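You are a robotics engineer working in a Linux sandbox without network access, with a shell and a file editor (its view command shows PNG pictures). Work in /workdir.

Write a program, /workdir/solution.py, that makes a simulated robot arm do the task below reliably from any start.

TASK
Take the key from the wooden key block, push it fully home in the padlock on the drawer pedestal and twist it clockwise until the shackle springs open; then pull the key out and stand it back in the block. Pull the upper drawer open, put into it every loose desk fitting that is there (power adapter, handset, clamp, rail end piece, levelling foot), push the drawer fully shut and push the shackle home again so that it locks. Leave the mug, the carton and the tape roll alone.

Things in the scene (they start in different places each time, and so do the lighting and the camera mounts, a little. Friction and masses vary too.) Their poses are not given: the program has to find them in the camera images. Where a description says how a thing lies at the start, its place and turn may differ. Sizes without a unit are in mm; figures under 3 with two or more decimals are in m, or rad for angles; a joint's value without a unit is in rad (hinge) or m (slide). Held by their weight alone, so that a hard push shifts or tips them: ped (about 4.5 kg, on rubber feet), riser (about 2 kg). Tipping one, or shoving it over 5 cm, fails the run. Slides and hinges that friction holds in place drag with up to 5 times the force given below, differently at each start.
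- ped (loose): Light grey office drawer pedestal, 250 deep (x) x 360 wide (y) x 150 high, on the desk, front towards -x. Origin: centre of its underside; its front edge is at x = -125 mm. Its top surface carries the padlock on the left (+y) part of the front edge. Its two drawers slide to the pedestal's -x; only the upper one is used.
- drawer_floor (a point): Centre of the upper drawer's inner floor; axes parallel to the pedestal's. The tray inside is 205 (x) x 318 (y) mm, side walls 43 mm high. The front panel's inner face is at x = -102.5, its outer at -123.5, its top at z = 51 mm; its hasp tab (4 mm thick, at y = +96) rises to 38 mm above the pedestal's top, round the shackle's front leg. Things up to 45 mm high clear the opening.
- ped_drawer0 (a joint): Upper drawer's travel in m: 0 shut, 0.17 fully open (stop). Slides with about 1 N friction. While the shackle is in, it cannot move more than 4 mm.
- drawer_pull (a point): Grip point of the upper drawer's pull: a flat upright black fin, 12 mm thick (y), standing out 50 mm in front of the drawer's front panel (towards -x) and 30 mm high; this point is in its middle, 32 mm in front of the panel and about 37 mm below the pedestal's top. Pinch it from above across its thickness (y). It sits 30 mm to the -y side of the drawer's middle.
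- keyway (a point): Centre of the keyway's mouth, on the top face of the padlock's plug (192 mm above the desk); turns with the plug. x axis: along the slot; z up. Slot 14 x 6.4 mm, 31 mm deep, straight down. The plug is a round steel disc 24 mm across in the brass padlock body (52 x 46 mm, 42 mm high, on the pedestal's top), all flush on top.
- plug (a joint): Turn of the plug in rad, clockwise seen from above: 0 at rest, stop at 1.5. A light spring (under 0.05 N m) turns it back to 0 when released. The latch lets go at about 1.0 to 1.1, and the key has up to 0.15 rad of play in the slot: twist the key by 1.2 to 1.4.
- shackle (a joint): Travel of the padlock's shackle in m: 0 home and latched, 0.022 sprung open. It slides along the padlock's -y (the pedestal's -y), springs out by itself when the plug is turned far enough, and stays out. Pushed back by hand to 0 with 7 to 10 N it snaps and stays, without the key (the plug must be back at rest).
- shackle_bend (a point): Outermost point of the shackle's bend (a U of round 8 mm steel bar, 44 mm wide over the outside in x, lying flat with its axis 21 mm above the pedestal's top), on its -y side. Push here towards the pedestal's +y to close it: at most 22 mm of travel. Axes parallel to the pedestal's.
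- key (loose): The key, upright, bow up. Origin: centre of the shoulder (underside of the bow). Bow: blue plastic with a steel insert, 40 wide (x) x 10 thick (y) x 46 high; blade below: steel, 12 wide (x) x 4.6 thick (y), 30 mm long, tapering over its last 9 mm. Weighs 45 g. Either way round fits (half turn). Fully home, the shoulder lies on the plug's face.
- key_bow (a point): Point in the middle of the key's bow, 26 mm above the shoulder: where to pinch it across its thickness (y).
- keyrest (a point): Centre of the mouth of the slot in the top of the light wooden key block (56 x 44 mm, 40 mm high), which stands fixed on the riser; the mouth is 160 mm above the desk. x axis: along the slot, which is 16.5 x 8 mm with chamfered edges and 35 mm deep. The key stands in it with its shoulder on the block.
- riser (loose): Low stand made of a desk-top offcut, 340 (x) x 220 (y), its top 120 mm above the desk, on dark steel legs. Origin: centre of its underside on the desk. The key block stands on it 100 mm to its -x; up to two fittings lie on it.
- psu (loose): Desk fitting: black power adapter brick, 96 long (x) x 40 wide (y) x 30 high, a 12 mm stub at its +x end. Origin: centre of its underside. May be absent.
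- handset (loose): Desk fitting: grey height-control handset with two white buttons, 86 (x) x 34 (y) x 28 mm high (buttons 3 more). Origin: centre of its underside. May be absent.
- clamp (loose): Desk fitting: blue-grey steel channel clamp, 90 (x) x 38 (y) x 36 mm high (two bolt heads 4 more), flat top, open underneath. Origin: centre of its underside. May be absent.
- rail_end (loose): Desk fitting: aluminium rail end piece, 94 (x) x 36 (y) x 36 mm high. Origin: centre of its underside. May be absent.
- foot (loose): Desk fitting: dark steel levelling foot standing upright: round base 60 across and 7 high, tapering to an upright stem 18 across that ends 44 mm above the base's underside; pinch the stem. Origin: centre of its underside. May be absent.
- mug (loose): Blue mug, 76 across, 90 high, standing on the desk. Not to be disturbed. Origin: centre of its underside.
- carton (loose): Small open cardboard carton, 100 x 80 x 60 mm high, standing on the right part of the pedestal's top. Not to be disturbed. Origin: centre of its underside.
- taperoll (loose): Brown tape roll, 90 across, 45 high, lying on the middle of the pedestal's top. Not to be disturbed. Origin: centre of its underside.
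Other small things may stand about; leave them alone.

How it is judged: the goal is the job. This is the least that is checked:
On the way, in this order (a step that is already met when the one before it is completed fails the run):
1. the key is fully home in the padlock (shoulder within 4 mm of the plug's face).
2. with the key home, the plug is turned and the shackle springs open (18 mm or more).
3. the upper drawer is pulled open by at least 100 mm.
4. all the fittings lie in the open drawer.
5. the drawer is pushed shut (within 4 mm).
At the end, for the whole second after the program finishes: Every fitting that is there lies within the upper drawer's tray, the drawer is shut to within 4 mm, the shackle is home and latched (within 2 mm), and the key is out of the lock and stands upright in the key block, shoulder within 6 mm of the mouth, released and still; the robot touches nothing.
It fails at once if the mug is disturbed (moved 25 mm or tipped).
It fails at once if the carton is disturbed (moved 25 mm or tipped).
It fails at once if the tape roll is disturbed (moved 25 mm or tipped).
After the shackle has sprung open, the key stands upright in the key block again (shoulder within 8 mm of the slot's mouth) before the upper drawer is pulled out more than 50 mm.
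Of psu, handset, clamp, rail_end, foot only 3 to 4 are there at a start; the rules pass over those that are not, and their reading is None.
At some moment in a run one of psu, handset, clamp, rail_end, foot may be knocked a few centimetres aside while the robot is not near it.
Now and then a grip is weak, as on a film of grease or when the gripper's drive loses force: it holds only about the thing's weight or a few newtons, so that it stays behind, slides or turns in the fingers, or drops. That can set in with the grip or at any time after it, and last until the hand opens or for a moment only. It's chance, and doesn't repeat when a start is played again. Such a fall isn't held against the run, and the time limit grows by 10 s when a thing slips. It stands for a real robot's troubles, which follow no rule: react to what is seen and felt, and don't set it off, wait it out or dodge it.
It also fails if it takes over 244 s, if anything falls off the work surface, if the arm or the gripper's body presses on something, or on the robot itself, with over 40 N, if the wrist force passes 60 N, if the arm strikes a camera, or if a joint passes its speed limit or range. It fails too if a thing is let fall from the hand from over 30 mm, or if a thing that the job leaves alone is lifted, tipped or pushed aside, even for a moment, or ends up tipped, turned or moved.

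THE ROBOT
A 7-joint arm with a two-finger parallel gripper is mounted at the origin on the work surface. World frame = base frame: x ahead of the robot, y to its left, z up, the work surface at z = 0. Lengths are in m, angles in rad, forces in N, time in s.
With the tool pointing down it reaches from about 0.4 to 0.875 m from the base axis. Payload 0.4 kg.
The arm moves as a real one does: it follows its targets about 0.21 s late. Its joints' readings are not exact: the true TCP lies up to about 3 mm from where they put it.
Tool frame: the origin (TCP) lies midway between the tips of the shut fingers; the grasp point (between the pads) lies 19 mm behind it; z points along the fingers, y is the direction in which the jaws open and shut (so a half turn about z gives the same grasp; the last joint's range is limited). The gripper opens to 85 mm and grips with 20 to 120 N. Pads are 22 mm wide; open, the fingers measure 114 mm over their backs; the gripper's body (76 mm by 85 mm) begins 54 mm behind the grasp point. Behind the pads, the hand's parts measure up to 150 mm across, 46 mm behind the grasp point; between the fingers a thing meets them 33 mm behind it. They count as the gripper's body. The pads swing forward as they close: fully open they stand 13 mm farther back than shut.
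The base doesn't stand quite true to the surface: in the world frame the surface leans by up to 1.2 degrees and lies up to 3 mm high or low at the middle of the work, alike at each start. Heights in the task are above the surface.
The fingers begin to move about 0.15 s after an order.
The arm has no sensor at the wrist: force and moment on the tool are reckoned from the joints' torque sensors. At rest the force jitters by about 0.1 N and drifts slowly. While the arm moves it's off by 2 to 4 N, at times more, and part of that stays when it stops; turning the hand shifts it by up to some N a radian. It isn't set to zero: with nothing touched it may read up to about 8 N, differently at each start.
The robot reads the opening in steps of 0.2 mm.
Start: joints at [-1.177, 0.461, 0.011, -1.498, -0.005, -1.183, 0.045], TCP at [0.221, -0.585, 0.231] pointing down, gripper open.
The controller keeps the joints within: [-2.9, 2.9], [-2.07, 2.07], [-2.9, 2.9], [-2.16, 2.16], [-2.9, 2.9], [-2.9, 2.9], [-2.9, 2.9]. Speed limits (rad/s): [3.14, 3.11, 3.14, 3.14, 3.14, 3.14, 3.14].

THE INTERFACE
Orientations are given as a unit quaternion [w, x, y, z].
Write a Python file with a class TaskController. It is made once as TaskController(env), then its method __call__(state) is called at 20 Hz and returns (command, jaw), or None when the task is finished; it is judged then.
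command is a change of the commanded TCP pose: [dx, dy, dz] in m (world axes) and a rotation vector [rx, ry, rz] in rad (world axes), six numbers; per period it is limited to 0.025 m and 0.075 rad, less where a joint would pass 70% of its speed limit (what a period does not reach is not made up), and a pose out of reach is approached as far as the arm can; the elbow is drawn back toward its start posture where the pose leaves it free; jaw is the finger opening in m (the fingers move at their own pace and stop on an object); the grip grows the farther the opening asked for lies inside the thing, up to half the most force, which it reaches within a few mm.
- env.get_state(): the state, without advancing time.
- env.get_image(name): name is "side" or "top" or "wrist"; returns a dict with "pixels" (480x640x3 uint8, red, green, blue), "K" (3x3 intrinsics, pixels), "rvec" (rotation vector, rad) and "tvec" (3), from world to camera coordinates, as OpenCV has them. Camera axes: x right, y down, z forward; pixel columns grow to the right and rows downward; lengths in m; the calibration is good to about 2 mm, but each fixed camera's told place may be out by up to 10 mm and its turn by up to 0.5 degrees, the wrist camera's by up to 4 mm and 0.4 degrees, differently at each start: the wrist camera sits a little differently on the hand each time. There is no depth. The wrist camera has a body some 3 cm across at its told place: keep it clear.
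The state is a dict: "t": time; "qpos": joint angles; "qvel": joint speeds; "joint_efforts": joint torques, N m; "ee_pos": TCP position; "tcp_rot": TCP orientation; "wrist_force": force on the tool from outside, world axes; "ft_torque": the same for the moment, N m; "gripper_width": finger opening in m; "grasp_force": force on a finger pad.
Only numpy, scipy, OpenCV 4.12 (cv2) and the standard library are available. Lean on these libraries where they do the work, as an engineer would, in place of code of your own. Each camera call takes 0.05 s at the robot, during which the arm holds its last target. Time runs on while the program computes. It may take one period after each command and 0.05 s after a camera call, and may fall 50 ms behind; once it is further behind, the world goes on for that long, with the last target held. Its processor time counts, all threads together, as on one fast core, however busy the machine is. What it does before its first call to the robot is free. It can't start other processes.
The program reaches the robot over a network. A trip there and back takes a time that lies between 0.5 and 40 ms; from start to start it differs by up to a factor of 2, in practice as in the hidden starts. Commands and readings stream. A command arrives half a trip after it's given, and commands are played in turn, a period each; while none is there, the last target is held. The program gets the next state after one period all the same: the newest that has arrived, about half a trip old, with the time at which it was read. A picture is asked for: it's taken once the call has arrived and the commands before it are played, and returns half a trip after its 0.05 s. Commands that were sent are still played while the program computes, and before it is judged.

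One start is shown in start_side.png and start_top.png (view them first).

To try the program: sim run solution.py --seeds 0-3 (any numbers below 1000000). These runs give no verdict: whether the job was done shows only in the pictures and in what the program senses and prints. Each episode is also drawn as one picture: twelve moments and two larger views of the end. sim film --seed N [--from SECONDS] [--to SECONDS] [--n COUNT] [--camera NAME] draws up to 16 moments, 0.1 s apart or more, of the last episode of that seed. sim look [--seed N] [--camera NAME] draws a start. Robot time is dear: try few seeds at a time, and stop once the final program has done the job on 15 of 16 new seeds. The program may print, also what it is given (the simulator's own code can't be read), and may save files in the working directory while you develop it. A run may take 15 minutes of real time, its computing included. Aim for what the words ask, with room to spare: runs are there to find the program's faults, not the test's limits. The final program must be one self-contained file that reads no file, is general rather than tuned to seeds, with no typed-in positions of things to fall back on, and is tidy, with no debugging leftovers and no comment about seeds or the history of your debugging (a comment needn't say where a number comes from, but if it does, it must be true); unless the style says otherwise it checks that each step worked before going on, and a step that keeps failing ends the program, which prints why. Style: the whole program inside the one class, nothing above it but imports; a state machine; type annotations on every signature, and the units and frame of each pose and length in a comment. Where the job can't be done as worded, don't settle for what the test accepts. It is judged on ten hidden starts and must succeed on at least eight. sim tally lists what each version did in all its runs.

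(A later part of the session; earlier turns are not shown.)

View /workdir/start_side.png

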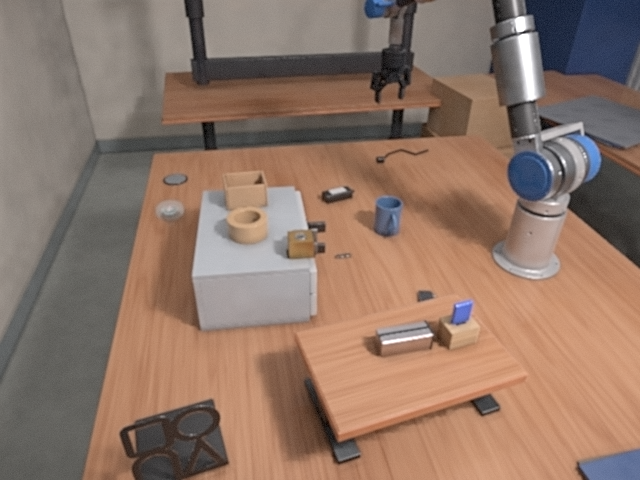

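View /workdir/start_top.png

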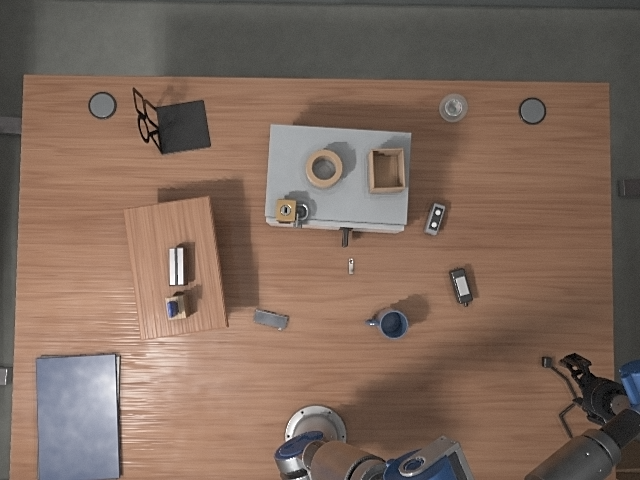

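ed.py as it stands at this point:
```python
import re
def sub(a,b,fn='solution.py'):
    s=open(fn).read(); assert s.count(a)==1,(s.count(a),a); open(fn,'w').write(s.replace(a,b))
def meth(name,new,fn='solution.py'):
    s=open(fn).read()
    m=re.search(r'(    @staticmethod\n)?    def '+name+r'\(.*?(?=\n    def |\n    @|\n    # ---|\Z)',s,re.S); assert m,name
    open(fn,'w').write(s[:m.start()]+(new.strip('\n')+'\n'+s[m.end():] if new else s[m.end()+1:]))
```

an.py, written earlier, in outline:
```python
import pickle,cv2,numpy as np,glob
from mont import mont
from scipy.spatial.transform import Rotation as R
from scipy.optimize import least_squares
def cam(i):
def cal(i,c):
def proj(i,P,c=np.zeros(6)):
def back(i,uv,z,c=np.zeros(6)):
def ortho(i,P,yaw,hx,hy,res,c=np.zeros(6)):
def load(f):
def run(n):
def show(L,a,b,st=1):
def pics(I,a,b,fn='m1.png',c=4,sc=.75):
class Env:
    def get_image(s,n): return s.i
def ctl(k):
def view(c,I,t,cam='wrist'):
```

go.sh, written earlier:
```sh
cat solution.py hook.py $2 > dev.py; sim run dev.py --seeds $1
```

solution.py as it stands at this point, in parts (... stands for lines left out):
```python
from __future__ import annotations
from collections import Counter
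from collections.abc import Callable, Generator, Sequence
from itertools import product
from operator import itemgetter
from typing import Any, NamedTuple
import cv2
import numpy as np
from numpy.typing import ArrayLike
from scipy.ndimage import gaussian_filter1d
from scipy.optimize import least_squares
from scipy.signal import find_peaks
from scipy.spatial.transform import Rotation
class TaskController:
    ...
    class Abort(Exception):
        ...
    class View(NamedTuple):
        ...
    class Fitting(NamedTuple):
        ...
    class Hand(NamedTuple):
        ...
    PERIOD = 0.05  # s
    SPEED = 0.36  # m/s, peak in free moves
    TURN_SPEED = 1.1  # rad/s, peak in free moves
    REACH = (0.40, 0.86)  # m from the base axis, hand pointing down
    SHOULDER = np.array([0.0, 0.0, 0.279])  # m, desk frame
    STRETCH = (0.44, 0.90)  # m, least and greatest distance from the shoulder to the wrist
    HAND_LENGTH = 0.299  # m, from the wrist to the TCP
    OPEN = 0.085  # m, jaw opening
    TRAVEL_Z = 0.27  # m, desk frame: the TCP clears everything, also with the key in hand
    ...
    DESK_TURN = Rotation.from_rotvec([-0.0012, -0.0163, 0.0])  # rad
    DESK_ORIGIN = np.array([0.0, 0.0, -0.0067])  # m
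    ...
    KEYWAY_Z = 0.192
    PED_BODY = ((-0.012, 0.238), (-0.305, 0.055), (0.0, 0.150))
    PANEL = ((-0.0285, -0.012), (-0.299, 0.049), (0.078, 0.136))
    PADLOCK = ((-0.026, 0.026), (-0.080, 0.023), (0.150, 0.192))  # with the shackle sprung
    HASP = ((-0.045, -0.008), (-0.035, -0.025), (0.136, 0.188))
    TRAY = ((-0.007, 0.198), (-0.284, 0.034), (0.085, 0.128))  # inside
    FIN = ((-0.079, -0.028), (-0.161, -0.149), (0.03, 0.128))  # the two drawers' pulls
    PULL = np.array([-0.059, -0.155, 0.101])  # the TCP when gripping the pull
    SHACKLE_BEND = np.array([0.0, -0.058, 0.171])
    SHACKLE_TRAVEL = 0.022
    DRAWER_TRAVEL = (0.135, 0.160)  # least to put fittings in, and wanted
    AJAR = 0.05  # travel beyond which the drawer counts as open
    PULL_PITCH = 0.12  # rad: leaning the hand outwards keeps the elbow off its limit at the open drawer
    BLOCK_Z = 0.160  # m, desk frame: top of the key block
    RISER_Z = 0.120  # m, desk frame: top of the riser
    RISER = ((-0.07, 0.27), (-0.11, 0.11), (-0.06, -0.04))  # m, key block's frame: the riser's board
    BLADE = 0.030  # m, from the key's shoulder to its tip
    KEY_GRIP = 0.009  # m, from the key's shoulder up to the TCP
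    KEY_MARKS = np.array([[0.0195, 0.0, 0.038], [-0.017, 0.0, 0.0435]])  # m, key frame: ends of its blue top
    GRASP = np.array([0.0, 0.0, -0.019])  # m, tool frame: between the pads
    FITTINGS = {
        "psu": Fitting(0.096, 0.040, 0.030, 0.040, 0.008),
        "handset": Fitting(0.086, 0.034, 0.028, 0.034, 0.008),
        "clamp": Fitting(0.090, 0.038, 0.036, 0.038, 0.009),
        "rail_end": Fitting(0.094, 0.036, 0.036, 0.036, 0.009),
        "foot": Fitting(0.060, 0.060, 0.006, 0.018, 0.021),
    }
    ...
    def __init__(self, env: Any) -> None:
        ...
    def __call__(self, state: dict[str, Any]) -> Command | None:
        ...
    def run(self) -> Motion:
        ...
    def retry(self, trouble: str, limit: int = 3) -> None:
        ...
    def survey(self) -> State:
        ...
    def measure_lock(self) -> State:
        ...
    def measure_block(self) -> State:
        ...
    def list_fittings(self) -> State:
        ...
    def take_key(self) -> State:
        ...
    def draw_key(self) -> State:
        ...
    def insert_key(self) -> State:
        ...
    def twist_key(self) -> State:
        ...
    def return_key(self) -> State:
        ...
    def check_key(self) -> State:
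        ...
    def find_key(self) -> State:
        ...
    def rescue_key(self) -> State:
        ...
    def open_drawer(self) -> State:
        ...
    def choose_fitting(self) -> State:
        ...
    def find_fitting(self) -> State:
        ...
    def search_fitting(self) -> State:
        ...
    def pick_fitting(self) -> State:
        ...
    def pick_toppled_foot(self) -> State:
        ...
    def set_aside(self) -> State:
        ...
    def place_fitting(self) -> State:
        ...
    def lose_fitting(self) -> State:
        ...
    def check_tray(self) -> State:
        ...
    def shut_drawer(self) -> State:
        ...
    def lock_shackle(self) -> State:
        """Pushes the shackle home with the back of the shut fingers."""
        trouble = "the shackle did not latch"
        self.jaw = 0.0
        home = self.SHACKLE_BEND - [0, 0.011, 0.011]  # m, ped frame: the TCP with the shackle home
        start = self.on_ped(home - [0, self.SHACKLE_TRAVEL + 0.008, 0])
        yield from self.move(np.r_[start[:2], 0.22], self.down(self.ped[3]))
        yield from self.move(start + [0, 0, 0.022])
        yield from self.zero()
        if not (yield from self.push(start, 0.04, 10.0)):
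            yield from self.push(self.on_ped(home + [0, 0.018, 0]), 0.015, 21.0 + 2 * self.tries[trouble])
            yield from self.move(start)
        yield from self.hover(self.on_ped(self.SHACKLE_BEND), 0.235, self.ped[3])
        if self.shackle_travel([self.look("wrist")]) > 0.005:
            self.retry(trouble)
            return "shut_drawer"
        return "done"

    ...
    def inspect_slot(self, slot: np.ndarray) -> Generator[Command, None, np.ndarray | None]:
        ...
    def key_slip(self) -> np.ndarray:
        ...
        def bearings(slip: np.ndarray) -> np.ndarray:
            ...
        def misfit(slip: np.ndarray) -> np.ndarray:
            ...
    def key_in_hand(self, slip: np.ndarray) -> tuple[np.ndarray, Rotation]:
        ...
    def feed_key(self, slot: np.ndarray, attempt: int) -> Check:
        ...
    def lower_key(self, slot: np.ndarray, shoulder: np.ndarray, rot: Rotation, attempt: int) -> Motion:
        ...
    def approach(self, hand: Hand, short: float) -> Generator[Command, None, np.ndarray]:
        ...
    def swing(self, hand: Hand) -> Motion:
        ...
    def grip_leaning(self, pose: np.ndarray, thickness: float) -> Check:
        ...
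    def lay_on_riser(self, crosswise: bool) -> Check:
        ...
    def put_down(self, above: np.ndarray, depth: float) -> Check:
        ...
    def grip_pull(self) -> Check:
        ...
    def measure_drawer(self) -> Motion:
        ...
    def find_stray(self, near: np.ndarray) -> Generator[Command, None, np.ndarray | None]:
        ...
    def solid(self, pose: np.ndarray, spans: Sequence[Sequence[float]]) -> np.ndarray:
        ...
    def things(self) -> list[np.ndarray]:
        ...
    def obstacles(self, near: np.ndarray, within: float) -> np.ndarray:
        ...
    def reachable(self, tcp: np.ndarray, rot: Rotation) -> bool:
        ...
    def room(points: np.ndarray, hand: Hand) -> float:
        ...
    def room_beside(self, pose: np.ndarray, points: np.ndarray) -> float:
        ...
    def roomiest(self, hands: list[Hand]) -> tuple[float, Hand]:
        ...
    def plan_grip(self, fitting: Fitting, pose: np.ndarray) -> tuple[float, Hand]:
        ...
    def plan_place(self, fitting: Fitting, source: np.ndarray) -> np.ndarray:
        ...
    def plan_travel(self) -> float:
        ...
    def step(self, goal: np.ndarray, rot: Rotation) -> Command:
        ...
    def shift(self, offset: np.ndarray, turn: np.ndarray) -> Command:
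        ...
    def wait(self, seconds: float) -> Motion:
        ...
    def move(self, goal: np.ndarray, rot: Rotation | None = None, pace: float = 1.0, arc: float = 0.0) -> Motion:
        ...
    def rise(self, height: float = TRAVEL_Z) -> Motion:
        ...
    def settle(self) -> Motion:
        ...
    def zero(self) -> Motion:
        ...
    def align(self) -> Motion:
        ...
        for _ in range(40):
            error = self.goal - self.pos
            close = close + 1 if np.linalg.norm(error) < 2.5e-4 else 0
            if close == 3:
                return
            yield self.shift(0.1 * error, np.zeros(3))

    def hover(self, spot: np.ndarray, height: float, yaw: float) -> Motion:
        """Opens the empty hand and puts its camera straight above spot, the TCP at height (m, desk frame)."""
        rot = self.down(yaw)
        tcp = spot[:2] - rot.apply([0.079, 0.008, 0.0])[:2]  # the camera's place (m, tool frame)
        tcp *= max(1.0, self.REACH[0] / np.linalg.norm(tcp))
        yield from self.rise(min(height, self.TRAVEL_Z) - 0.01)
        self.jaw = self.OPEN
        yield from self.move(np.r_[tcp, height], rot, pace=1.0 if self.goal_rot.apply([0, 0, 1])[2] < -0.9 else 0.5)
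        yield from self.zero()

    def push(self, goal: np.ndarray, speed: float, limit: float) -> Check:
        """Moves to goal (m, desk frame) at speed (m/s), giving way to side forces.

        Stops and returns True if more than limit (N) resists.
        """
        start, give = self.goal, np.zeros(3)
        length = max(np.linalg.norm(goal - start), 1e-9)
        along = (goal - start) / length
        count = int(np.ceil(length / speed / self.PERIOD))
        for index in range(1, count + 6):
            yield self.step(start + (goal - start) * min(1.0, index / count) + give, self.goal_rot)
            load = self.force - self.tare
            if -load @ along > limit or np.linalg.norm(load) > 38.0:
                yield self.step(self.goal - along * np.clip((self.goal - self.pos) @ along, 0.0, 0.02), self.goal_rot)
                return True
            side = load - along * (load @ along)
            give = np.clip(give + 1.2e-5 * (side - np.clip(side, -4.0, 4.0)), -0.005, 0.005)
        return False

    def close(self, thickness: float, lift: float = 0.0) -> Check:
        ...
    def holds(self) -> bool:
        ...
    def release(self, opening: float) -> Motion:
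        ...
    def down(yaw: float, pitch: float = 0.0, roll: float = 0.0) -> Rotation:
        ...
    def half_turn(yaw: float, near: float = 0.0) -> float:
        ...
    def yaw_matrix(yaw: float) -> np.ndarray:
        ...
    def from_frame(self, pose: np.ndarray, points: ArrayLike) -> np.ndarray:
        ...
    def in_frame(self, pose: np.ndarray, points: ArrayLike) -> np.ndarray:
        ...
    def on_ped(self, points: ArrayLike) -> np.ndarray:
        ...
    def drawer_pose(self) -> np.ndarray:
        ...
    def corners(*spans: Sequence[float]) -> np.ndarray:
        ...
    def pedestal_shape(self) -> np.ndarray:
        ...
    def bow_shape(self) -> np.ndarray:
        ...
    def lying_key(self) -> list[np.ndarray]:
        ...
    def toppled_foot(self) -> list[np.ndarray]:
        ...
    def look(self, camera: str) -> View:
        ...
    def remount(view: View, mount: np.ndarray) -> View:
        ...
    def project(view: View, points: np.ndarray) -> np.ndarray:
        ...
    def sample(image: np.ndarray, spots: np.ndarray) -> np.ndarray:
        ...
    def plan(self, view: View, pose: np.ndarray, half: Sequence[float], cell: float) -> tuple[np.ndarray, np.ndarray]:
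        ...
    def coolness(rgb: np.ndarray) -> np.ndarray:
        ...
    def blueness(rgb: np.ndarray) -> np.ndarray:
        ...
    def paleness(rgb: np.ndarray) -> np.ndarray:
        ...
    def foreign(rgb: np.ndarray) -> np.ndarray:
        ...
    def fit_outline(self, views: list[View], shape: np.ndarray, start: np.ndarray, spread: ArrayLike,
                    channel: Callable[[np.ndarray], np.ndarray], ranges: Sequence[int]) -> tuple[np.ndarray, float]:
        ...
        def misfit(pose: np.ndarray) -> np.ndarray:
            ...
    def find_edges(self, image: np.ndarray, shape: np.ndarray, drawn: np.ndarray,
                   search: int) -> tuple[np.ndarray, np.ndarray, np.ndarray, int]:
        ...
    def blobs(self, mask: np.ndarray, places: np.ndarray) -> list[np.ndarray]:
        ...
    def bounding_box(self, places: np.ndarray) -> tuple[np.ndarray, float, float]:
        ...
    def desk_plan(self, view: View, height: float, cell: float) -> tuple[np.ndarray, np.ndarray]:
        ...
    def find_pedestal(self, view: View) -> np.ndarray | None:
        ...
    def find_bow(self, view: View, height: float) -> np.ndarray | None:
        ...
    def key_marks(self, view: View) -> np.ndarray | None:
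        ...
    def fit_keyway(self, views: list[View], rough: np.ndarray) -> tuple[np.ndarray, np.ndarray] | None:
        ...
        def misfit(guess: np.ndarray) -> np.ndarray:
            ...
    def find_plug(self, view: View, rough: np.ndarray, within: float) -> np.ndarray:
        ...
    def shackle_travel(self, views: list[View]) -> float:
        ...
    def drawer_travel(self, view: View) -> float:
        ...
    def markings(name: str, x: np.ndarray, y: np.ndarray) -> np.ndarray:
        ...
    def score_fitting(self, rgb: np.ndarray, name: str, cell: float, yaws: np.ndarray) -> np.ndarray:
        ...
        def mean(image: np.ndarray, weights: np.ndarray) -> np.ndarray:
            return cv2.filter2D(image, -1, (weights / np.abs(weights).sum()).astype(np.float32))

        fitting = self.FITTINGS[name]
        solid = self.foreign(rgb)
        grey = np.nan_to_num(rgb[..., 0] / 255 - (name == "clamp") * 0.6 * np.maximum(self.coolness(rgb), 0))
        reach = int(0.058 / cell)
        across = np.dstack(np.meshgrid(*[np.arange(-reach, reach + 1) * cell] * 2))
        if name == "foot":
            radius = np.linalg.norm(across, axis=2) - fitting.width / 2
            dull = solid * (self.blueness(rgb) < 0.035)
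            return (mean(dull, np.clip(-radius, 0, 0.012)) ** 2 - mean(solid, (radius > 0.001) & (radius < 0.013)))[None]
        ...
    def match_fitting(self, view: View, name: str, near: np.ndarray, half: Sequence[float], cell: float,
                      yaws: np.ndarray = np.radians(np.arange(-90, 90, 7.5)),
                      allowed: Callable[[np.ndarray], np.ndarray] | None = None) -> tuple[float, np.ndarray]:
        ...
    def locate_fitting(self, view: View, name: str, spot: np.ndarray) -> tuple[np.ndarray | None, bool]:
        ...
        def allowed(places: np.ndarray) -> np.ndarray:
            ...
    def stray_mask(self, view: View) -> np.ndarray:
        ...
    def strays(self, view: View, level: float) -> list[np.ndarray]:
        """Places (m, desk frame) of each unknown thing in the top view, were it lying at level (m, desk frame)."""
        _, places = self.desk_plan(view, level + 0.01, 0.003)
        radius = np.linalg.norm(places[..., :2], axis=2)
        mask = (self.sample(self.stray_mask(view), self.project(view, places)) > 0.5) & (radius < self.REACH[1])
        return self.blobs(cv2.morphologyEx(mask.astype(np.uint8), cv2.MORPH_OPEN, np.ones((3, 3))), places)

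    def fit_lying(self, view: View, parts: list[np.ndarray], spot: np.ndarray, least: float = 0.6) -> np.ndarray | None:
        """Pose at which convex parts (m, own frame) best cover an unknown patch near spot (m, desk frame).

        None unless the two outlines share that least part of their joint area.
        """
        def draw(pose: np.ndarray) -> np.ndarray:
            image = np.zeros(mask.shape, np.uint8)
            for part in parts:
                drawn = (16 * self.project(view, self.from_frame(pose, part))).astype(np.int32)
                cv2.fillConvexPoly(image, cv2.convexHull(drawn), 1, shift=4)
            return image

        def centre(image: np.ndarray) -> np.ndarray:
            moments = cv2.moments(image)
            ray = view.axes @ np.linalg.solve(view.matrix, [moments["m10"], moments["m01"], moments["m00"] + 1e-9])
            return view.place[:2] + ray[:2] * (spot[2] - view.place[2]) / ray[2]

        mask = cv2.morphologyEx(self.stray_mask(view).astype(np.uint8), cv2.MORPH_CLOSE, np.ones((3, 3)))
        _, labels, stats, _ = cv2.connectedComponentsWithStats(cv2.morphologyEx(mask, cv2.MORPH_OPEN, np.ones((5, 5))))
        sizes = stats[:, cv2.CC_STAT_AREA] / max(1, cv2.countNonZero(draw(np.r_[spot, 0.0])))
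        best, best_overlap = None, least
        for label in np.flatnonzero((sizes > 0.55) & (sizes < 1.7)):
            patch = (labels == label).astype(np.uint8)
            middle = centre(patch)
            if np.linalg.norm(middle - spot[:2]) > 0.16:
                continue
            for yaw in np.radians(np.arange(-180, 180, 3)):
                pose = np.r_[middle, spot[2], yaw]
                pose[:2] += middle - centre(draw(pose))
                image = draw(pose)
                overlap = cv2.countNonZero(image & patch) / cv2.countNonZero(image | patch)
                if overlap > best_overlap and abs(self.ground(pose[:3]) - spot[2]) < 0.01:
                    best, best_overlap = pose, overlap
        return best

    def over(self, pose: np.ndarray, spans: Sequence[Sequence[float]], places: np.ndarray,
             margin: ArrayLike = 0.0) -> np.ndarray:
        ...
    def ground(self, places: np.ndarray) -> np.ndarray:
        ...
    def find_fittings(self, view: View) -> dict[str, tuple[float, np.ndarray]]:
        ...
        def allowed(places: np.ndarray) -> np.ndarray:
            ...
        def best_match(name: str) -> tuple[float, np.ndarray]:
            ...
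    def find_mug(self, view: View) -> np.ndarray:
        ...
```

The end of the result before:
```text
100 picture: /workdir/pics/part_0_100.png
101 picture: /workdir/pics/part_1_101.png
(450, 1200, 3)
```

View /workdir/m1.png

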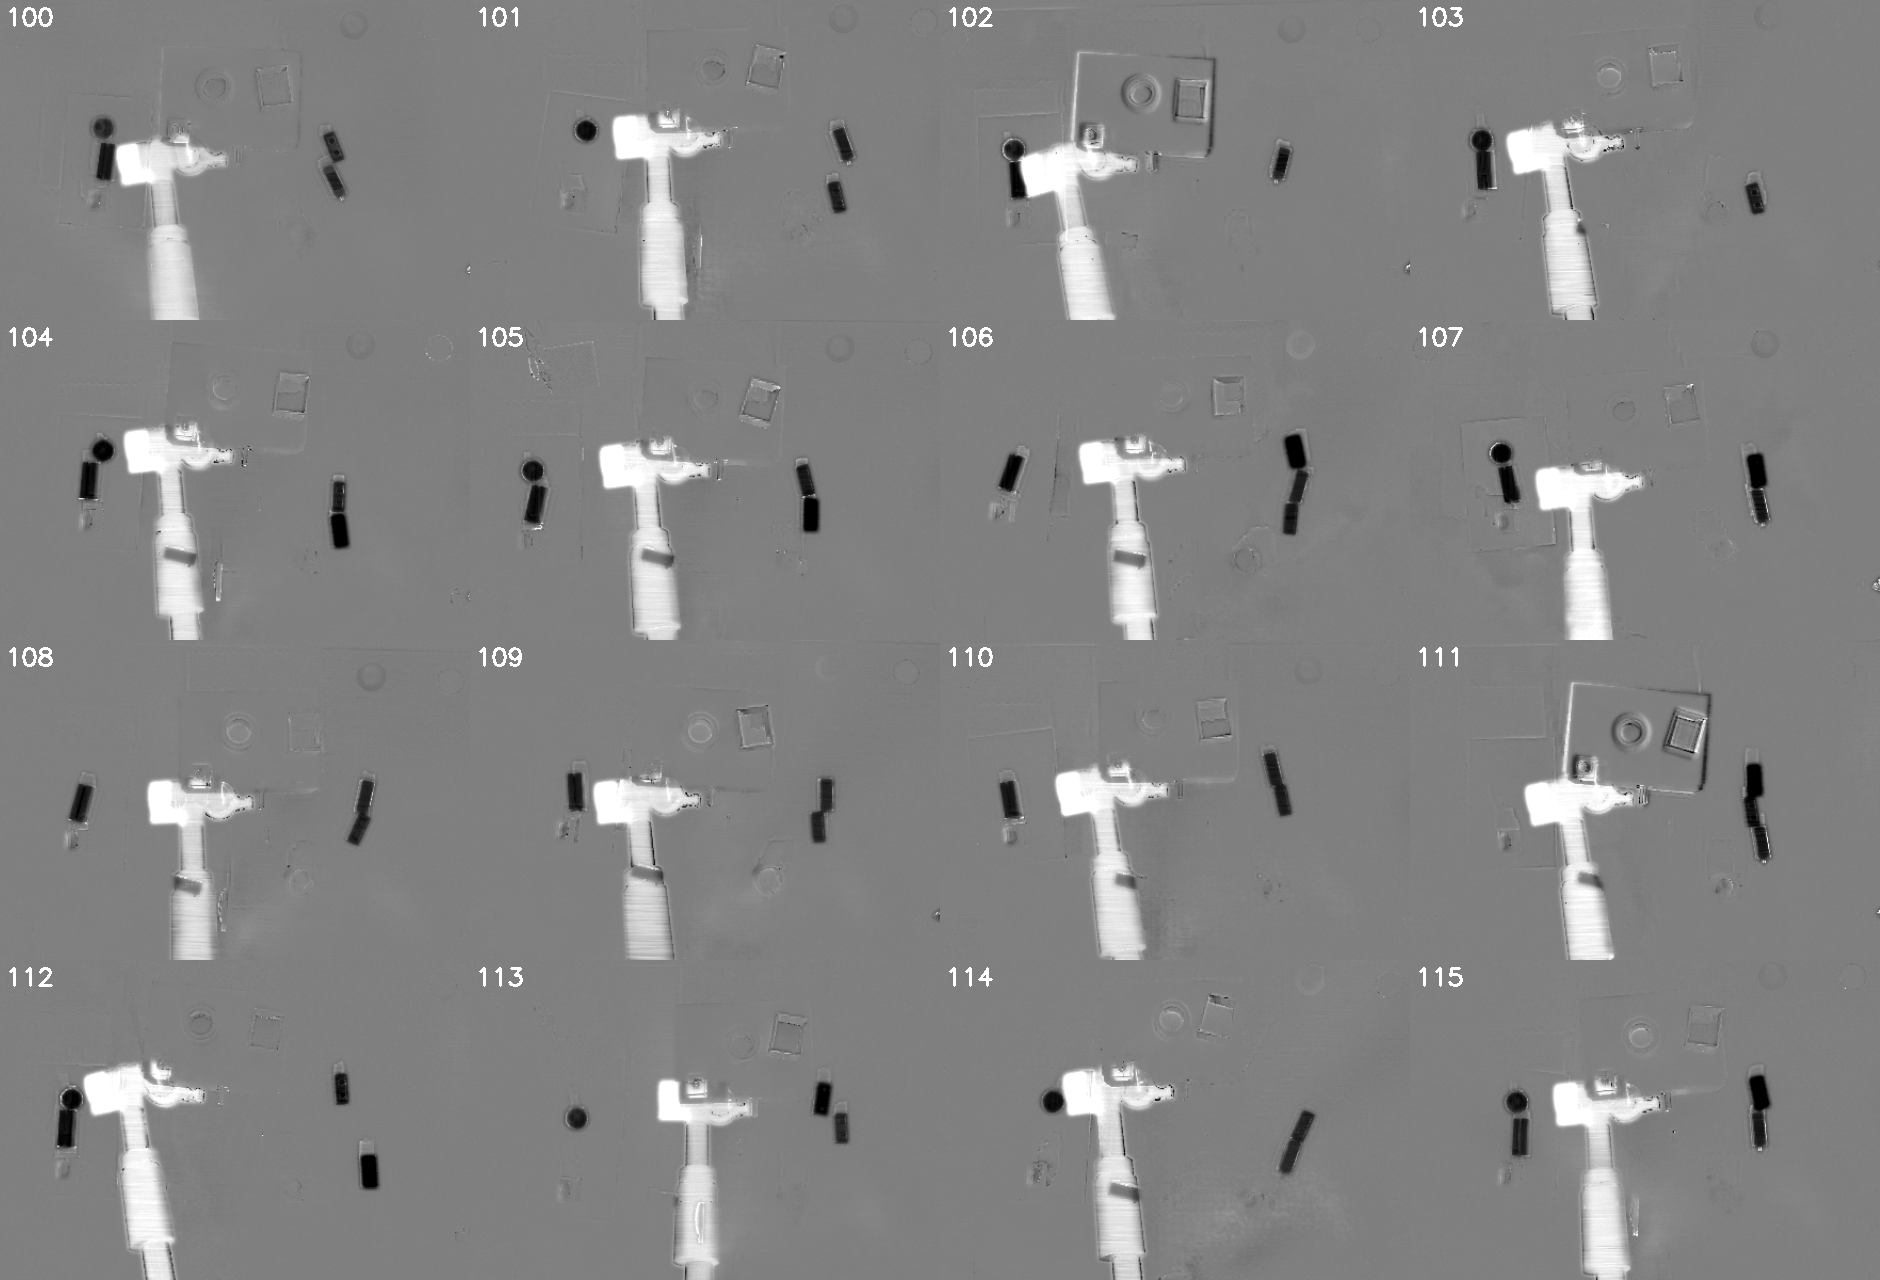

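```bash
cd /workdir; cat > e13.py <<'E'
from ed import *
sub('def push(self, goal: np.ndarray, speed: float, limit: float)','def push(self, goal: np.ndarray, speed: float, limit: float, enough: float = np.inf)')
sub('Stops and returns True if more than limit (N) resists.','Stops early and returns True if more than limit (N) resists or the TCP has come far enough (m).')
sub('if -load @ along > limit or np.linalg.norm(load) > 38.0:','if -load @ along > limit or np.linalg.norm(load) > 38.0 or (self.pos - start) @ along > enough:')
sub('''        """Pushes the shackle home with the back of the shut fingers."""''','''        """Pushes the shackle home with the back of the shut fingers.

        The arm yields under the load, so it aims beyond home. It stops as the shackle snaps in,
        since a little more force would slide the pedestal.
        """''')
sub('''        start = self.on_ped(home - [0, self.SHACKLE_TRAVEL + 0.008, 0])
''','''        stroke = self.SHACKLE_TRAVEL + 0.008  # m
        start = self.on_ped(home - [0, stroke, 0])
''')
sub('''            yield from self.push(self.on_ped(home + [0, 0.018, 0]), 0.015, 21.0 + 2 * self.tries[trouble])
''','''            again = self.tries[trouble]
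            yield from self.push(self.on_ped(home + [0, 0.012, 0]), 0.01, 18.0 + again, stroke + 0.001 * (again - 1.5))
''')
sub('''            return (mean(dull, np.clip(-radius, 0, 0.012)) ** 2 - mean(solid, (radius > 0.001) & (radius < 0.013)))[None]''','''            around = (radius > 0.001) & (radius < 0.013)
            return (mean(dull, np.clip(-radius, 0, 0.012)) ** 2 - mean(solid, around))[None]''')
sub('''spot: np.ndarray, least: float = 0.6) ->''','''spot: np.ndarray,
                  least: float = 0.6) ->''')
E
python3 e13.py; sh go.sh 102,111 | tee o.txt | grep -E "seed|peaks|Try|Done|Stop|error" | cut -c1-60,400-; python3 -c "
from an import *
import re
for n in re.findall(r'r_(\d+)',open('o.txt').read()):
  L,I,k=run(n); c=ctl(k); M=L[L[:,0]>L[-1,0]-4.2][:56:2]
  print([(round(float(c.in_frame(c.ped,r[1:4])[1]*1e3+69),1),int(-r[8]+L[-1,8])) for r in M])
"; sim tally | tail -2
```

```text
seed 102: ran (124.92 s, 3.88 s of it while the program comp
  peaks (forces smoothed over 0.04 s; joint_speed as a share
    [12.9 measure_block] [15.4 list_fittings] [19.0 take_keye_fitting] [105.0 choose_fitting] [105.8 check_tray] [107.3 shut_drawer] [115.8 lock_shackle] Done: fittings stowed, drawer shut and locked, key in its block.
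seed 111: ran (127.08 s, 4.34 s of it while the program comp
  peaks (forces smoothed over 0.04 s; joint_speed as a share
    [12.7 measure_block] [14.9 list_fittings] [18.5 take_keye_fitting] [106.1 choose_fitting] [106.8 check_tray] [108.1 shut_drawer] [118.0 lock_shackle] Done: fittings stowed, drawer shut and locked, key in its block.
seed 102 drawn, picture: /workdir/pics/film_42_102.png
seed 111 drawn, picture: /workdir/pics/film_42_111.png
[(-21.7, 4), (-20.1, 4), (-18.5, 4), (-17.3, 4), (-16.2, 4), (-15.1, 4), (-14.1, 4), (-13.0, 5), (-12.0, 5), (-11.1, 5), (-10.2, 5), (-9.5, 6), (-9.1, 7), (-8.9, 8), (-8.5, 9), (-8.0, 9), (-7.4, 10), (-6.8, 10), (-6.2, 10), (-4.1, 7), (-1.7, 5), (-0.5, 8), (-0.4, 9), (-0.5, 9), (-1.9, 0), (-8.2, 0), (-17.0, 0), (-23.4, 0)]
[(-21.7, 3), (-20.6, 4), (-19.6, 4), (-18.5, 4), (-17.1, 4), (-15.8, 4), (-14.7, 4), (-13.7, 4), (-12.6, 4), (-11.6, 4), (-10.6, 5), (-9.7, 5), (-9.1, 7), (-8.7, 8), (-8.1, 9), (-7.4, 9), (-6.6, 9), (-5.7, 7), (-4.4, 6), (-3.1, 5), (-1.5, 4), (-0.6, 7), (-0.5, 8), (-0.5, 7), (-1.9, -1), (-8.1, -1), (-16.7, 0), (-23.1, 0)]
version 12, dev.py: 2 runs, on seeds 102,111; peak wrist force 32 N, highest fall 0 mm, largest shift of a thing to be left alone 0 mm
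The program as it stands hasn't run.
```

```bash
cd /workdir; sim run solution.py --seeds 200-203 | grep -vE "drawn|printed";  sim run solution.py --seeds 204-207 | grep -vE "drawn|printed"; sim tally | tail -1
```

```text
seed 200: ran (127.74 s, 4.36 s of it while the program computed)
  peaks (forces smoothed over 0.04 s; joint_speed as a share of its limit): {'wrist_N': 24.99, 'joint_speed': 0.34}
    Done: fittings stowed, drawer shut and locked, key in its block.
seed 201: ran (127.48 s, 4.38 s of it while the program computed)
  peaks (forces smoothed over 0.04 s; joint_speed as a share of its limit): {'wrist_N': 28.4, 'joint_speed': 0.34}
    Done: fittings stowed, drawer shut and locked, key in its block.
seed 202: ran (129.33 s, 4.59 s of it while the program computed)
  peaks (forces smoothed over 0.04 s; joint_speed as a share of its limit): {'wrist_N': 31.1, 'joint_speed': 0.34}
    Done: fittings stowed, drawer shut and locked, key in its block.
seed 203: ran (134.97 s, 4.73 s of it while the program computed)
  peaks (forces smoothed over 0.04 s; joint_speed as a share of its limit): {'wrist_N': 25.34, 'joint_speed': 0.48}
    Trying again: the foot is seen too much from the side.
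    Trying again: the foot is seen too much from the side.
    Done: fittings stowed, drawer shut and locked, key in its block.
4 run
seed 204: ran (152.24 s, 4.67 s of it while the program computed)
  peaks (forces smoothed over 0.04 s; joint_speed as a share of its limit): {'wrist_N': 24.39, 'joint_speed': 0.33}
    Trying again: the key moved in the fingers.
    Done: fittings stowed, drawer shut and locked, key in its block.
seed 205: ran (129.22 s, 4.52 s of it while the program computed)
  peaks (forces smoothed over 0.04 s; joint_speed as a share of its limit): {'wrist_N': 24.92, 'joint_speed': 0.33}
    Done: fittings stowed, drawer shut and locked, key in its block.
seed 206: ran (125.18 s, 4.14 s of it while the program computed)
  peaks (forces smoothed over 0.04 s; joint_speed as a share of its limit): {'wrist_N': 24.61, 'joint_speed': 0.33}
    Done: fittings stowed, drawer shut and locked, key in its block.
seed 207: ran (129.82 s, 5.42 s of it while the program computed)
  peaks (forces smoothed over 0.04 s; joint_speed as a share of its limit): {'wrist_N': 26.21, 'joint_speed': 0.34}
    Done: fittings stowed, drawer shut and locked, key in its block.
4 run
version 13, solution.py as it stands: 8 runs, on seeds 200-207; peak wrist force 31 N, highest fall 1 mm, largest shift of a thing to be left alone 1 mm
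```

```bash
cd /workdir; f=$(sim film --seed 203 --n 12 --camera top | tail -1 | awk '{print $NF}'); cp $f m1.png
```

View /workdir/m1.png

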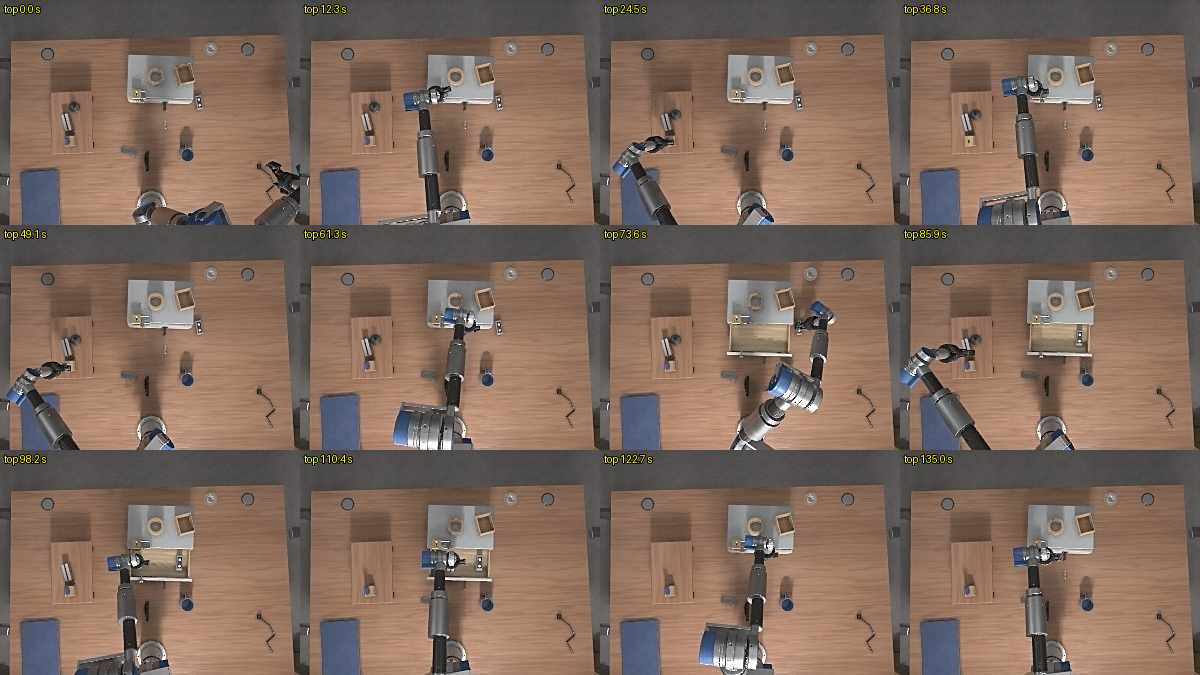

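```bash
cd /workdir; sim run solution.py --seeds 208-211 | grep -vE "drawn|printed";  sim run solution.py --seeds 212-215 | grep -vE "drawn|printed"; sim tally | tail -1
for s in $(seq 200 215); do echo $s $(sim film --seed $s --n 2 --camera top | tail -1); done > films.txt; python3 -c "
import cv2,numpy as np,glob
O=[]
for l in open('films.txt'):
    im=cv2.imread(l.split()[-1]).astype('f4'); a,b=im[:,:600],im[:,600:]
    c=lambda i:(i[...,0]-i[...,2])/(i[...,0]+i[...,2]+10)
    d=np.dstack([np.clip(128+500*(c(b)-c(a)),0,255).astype('u1')[80:350,100:470]]*3).copy(); cv2.putText(d,l.split()[0],(5,25),0,.8,(0,255,0),2)
    w=cv2.imread(glob.glob('pics/film_*_%s.png'%l.split()[0])[0])[-450:-180,90:330]
    O.append(np.hstack([d,b[80:350,100:470].astype('u1'),w]))
cv2.imwrite('m1.png',np.vstack([np.hstack(O[k:k+2]) for k in range(0,16,2)]))"
```

View /workdir/m1.png

```text
seed 208: ran (136.82 s, 4.54 s of it while the program computed)
  peaks (forces smoothed over 0.04 s; joint_speed as a share of its limit): {'wrist_N': 23.22, 'joint_speed': 0.34}
    Done: fittings stowed, drawer shut and locked, key in its block.
seed 209: ran (46.64 s, 4.54 s of it while the program computed)
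  peaks (forces smoothed over 0.04 s; joint_speed as a share of its limit): {'wrist_N': 12.55, 'joint_speed': 0.34}
    Trying again: the key moved in the fingers.
    Trying again: the key slipped away.
    Stopped in state 'rescue_key': the key has fallen where it cannot be seen.
seed 210: ran (154.97 s, 5.03 s of it while the program computed)
  peaks (forces smoothed over 0.04 s; joint_speed as a share of its limit): {'wrist_N': 26.5, 'joint_speed': 0.35}
    Trying again: the shackle did not spring open.
    Trying again: the shackle did not spring open.
    Trying again: the shackle did not spring open.
    Trying again: there is no room for the hand at the clamp.
    Trying again: there is no room for the hand at the clamp.
    Stopped in state 'pick_fitting': there is no room for the hand at the clamp (3 times).
seed 211: ran (126.69 s, 4.24 s of it while the program computed)
  peaks (forces smoothed over 0.04 s; joint_speed as a share of its limit): {'wrist_N': 25.35, 'joint_speed': 0.33}
    Done: fittings stowed, drawer shut and locked, key in its block.
4 run
seed 212: ran (127.66 s, 4.43 s of it while the program computed)
  peaks (forces smoothed over 0.04 s; joint_speed as a share of its limit): {'wrist_N': 25.14, 'joint_speed': 0.35}
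    Done: fittings stowed, drawer shut and locked, key in its block.
seed 213: ran (146.58 s, 4.66 s of it while the program computed)
  peaks (forces smoothed over 0.04 s; joint_speed as a share of its limit): {'wrist_N': 25.07, 'joint_speed': 0.34}
    Done: fittings stowed, drawer shut and locked, key in its block.
seed 214: ran (122.92 s, 4.09 s of it while the program computed)
  peaks (forces smoothed over 0.04 s; joint_speed as a share of its limit): {'wrist_N': 25.04, 'joint_speed': 0.35}
    Done: fittings stowed, drawer shut and locked, key in its block.
seed 215: ran (146.69 s, 5.19 s of it while the program computed)
  peaks (forces smoothed over 0.04 s; joint_speed as a share of its limit): {'wrist_N': 24.92, 'joint_speed': 0.34}
    Trying again: the foot slipped away.
    Done: fittings stowed, drawer shut and locked, key in its block.
4 run
version 13, solution.py as it stands: 16 runs, on seeds 200-215; peak wrist force 31 N, highest fall 117 mm, largest shift of a thing to be left alone 1 mm
```

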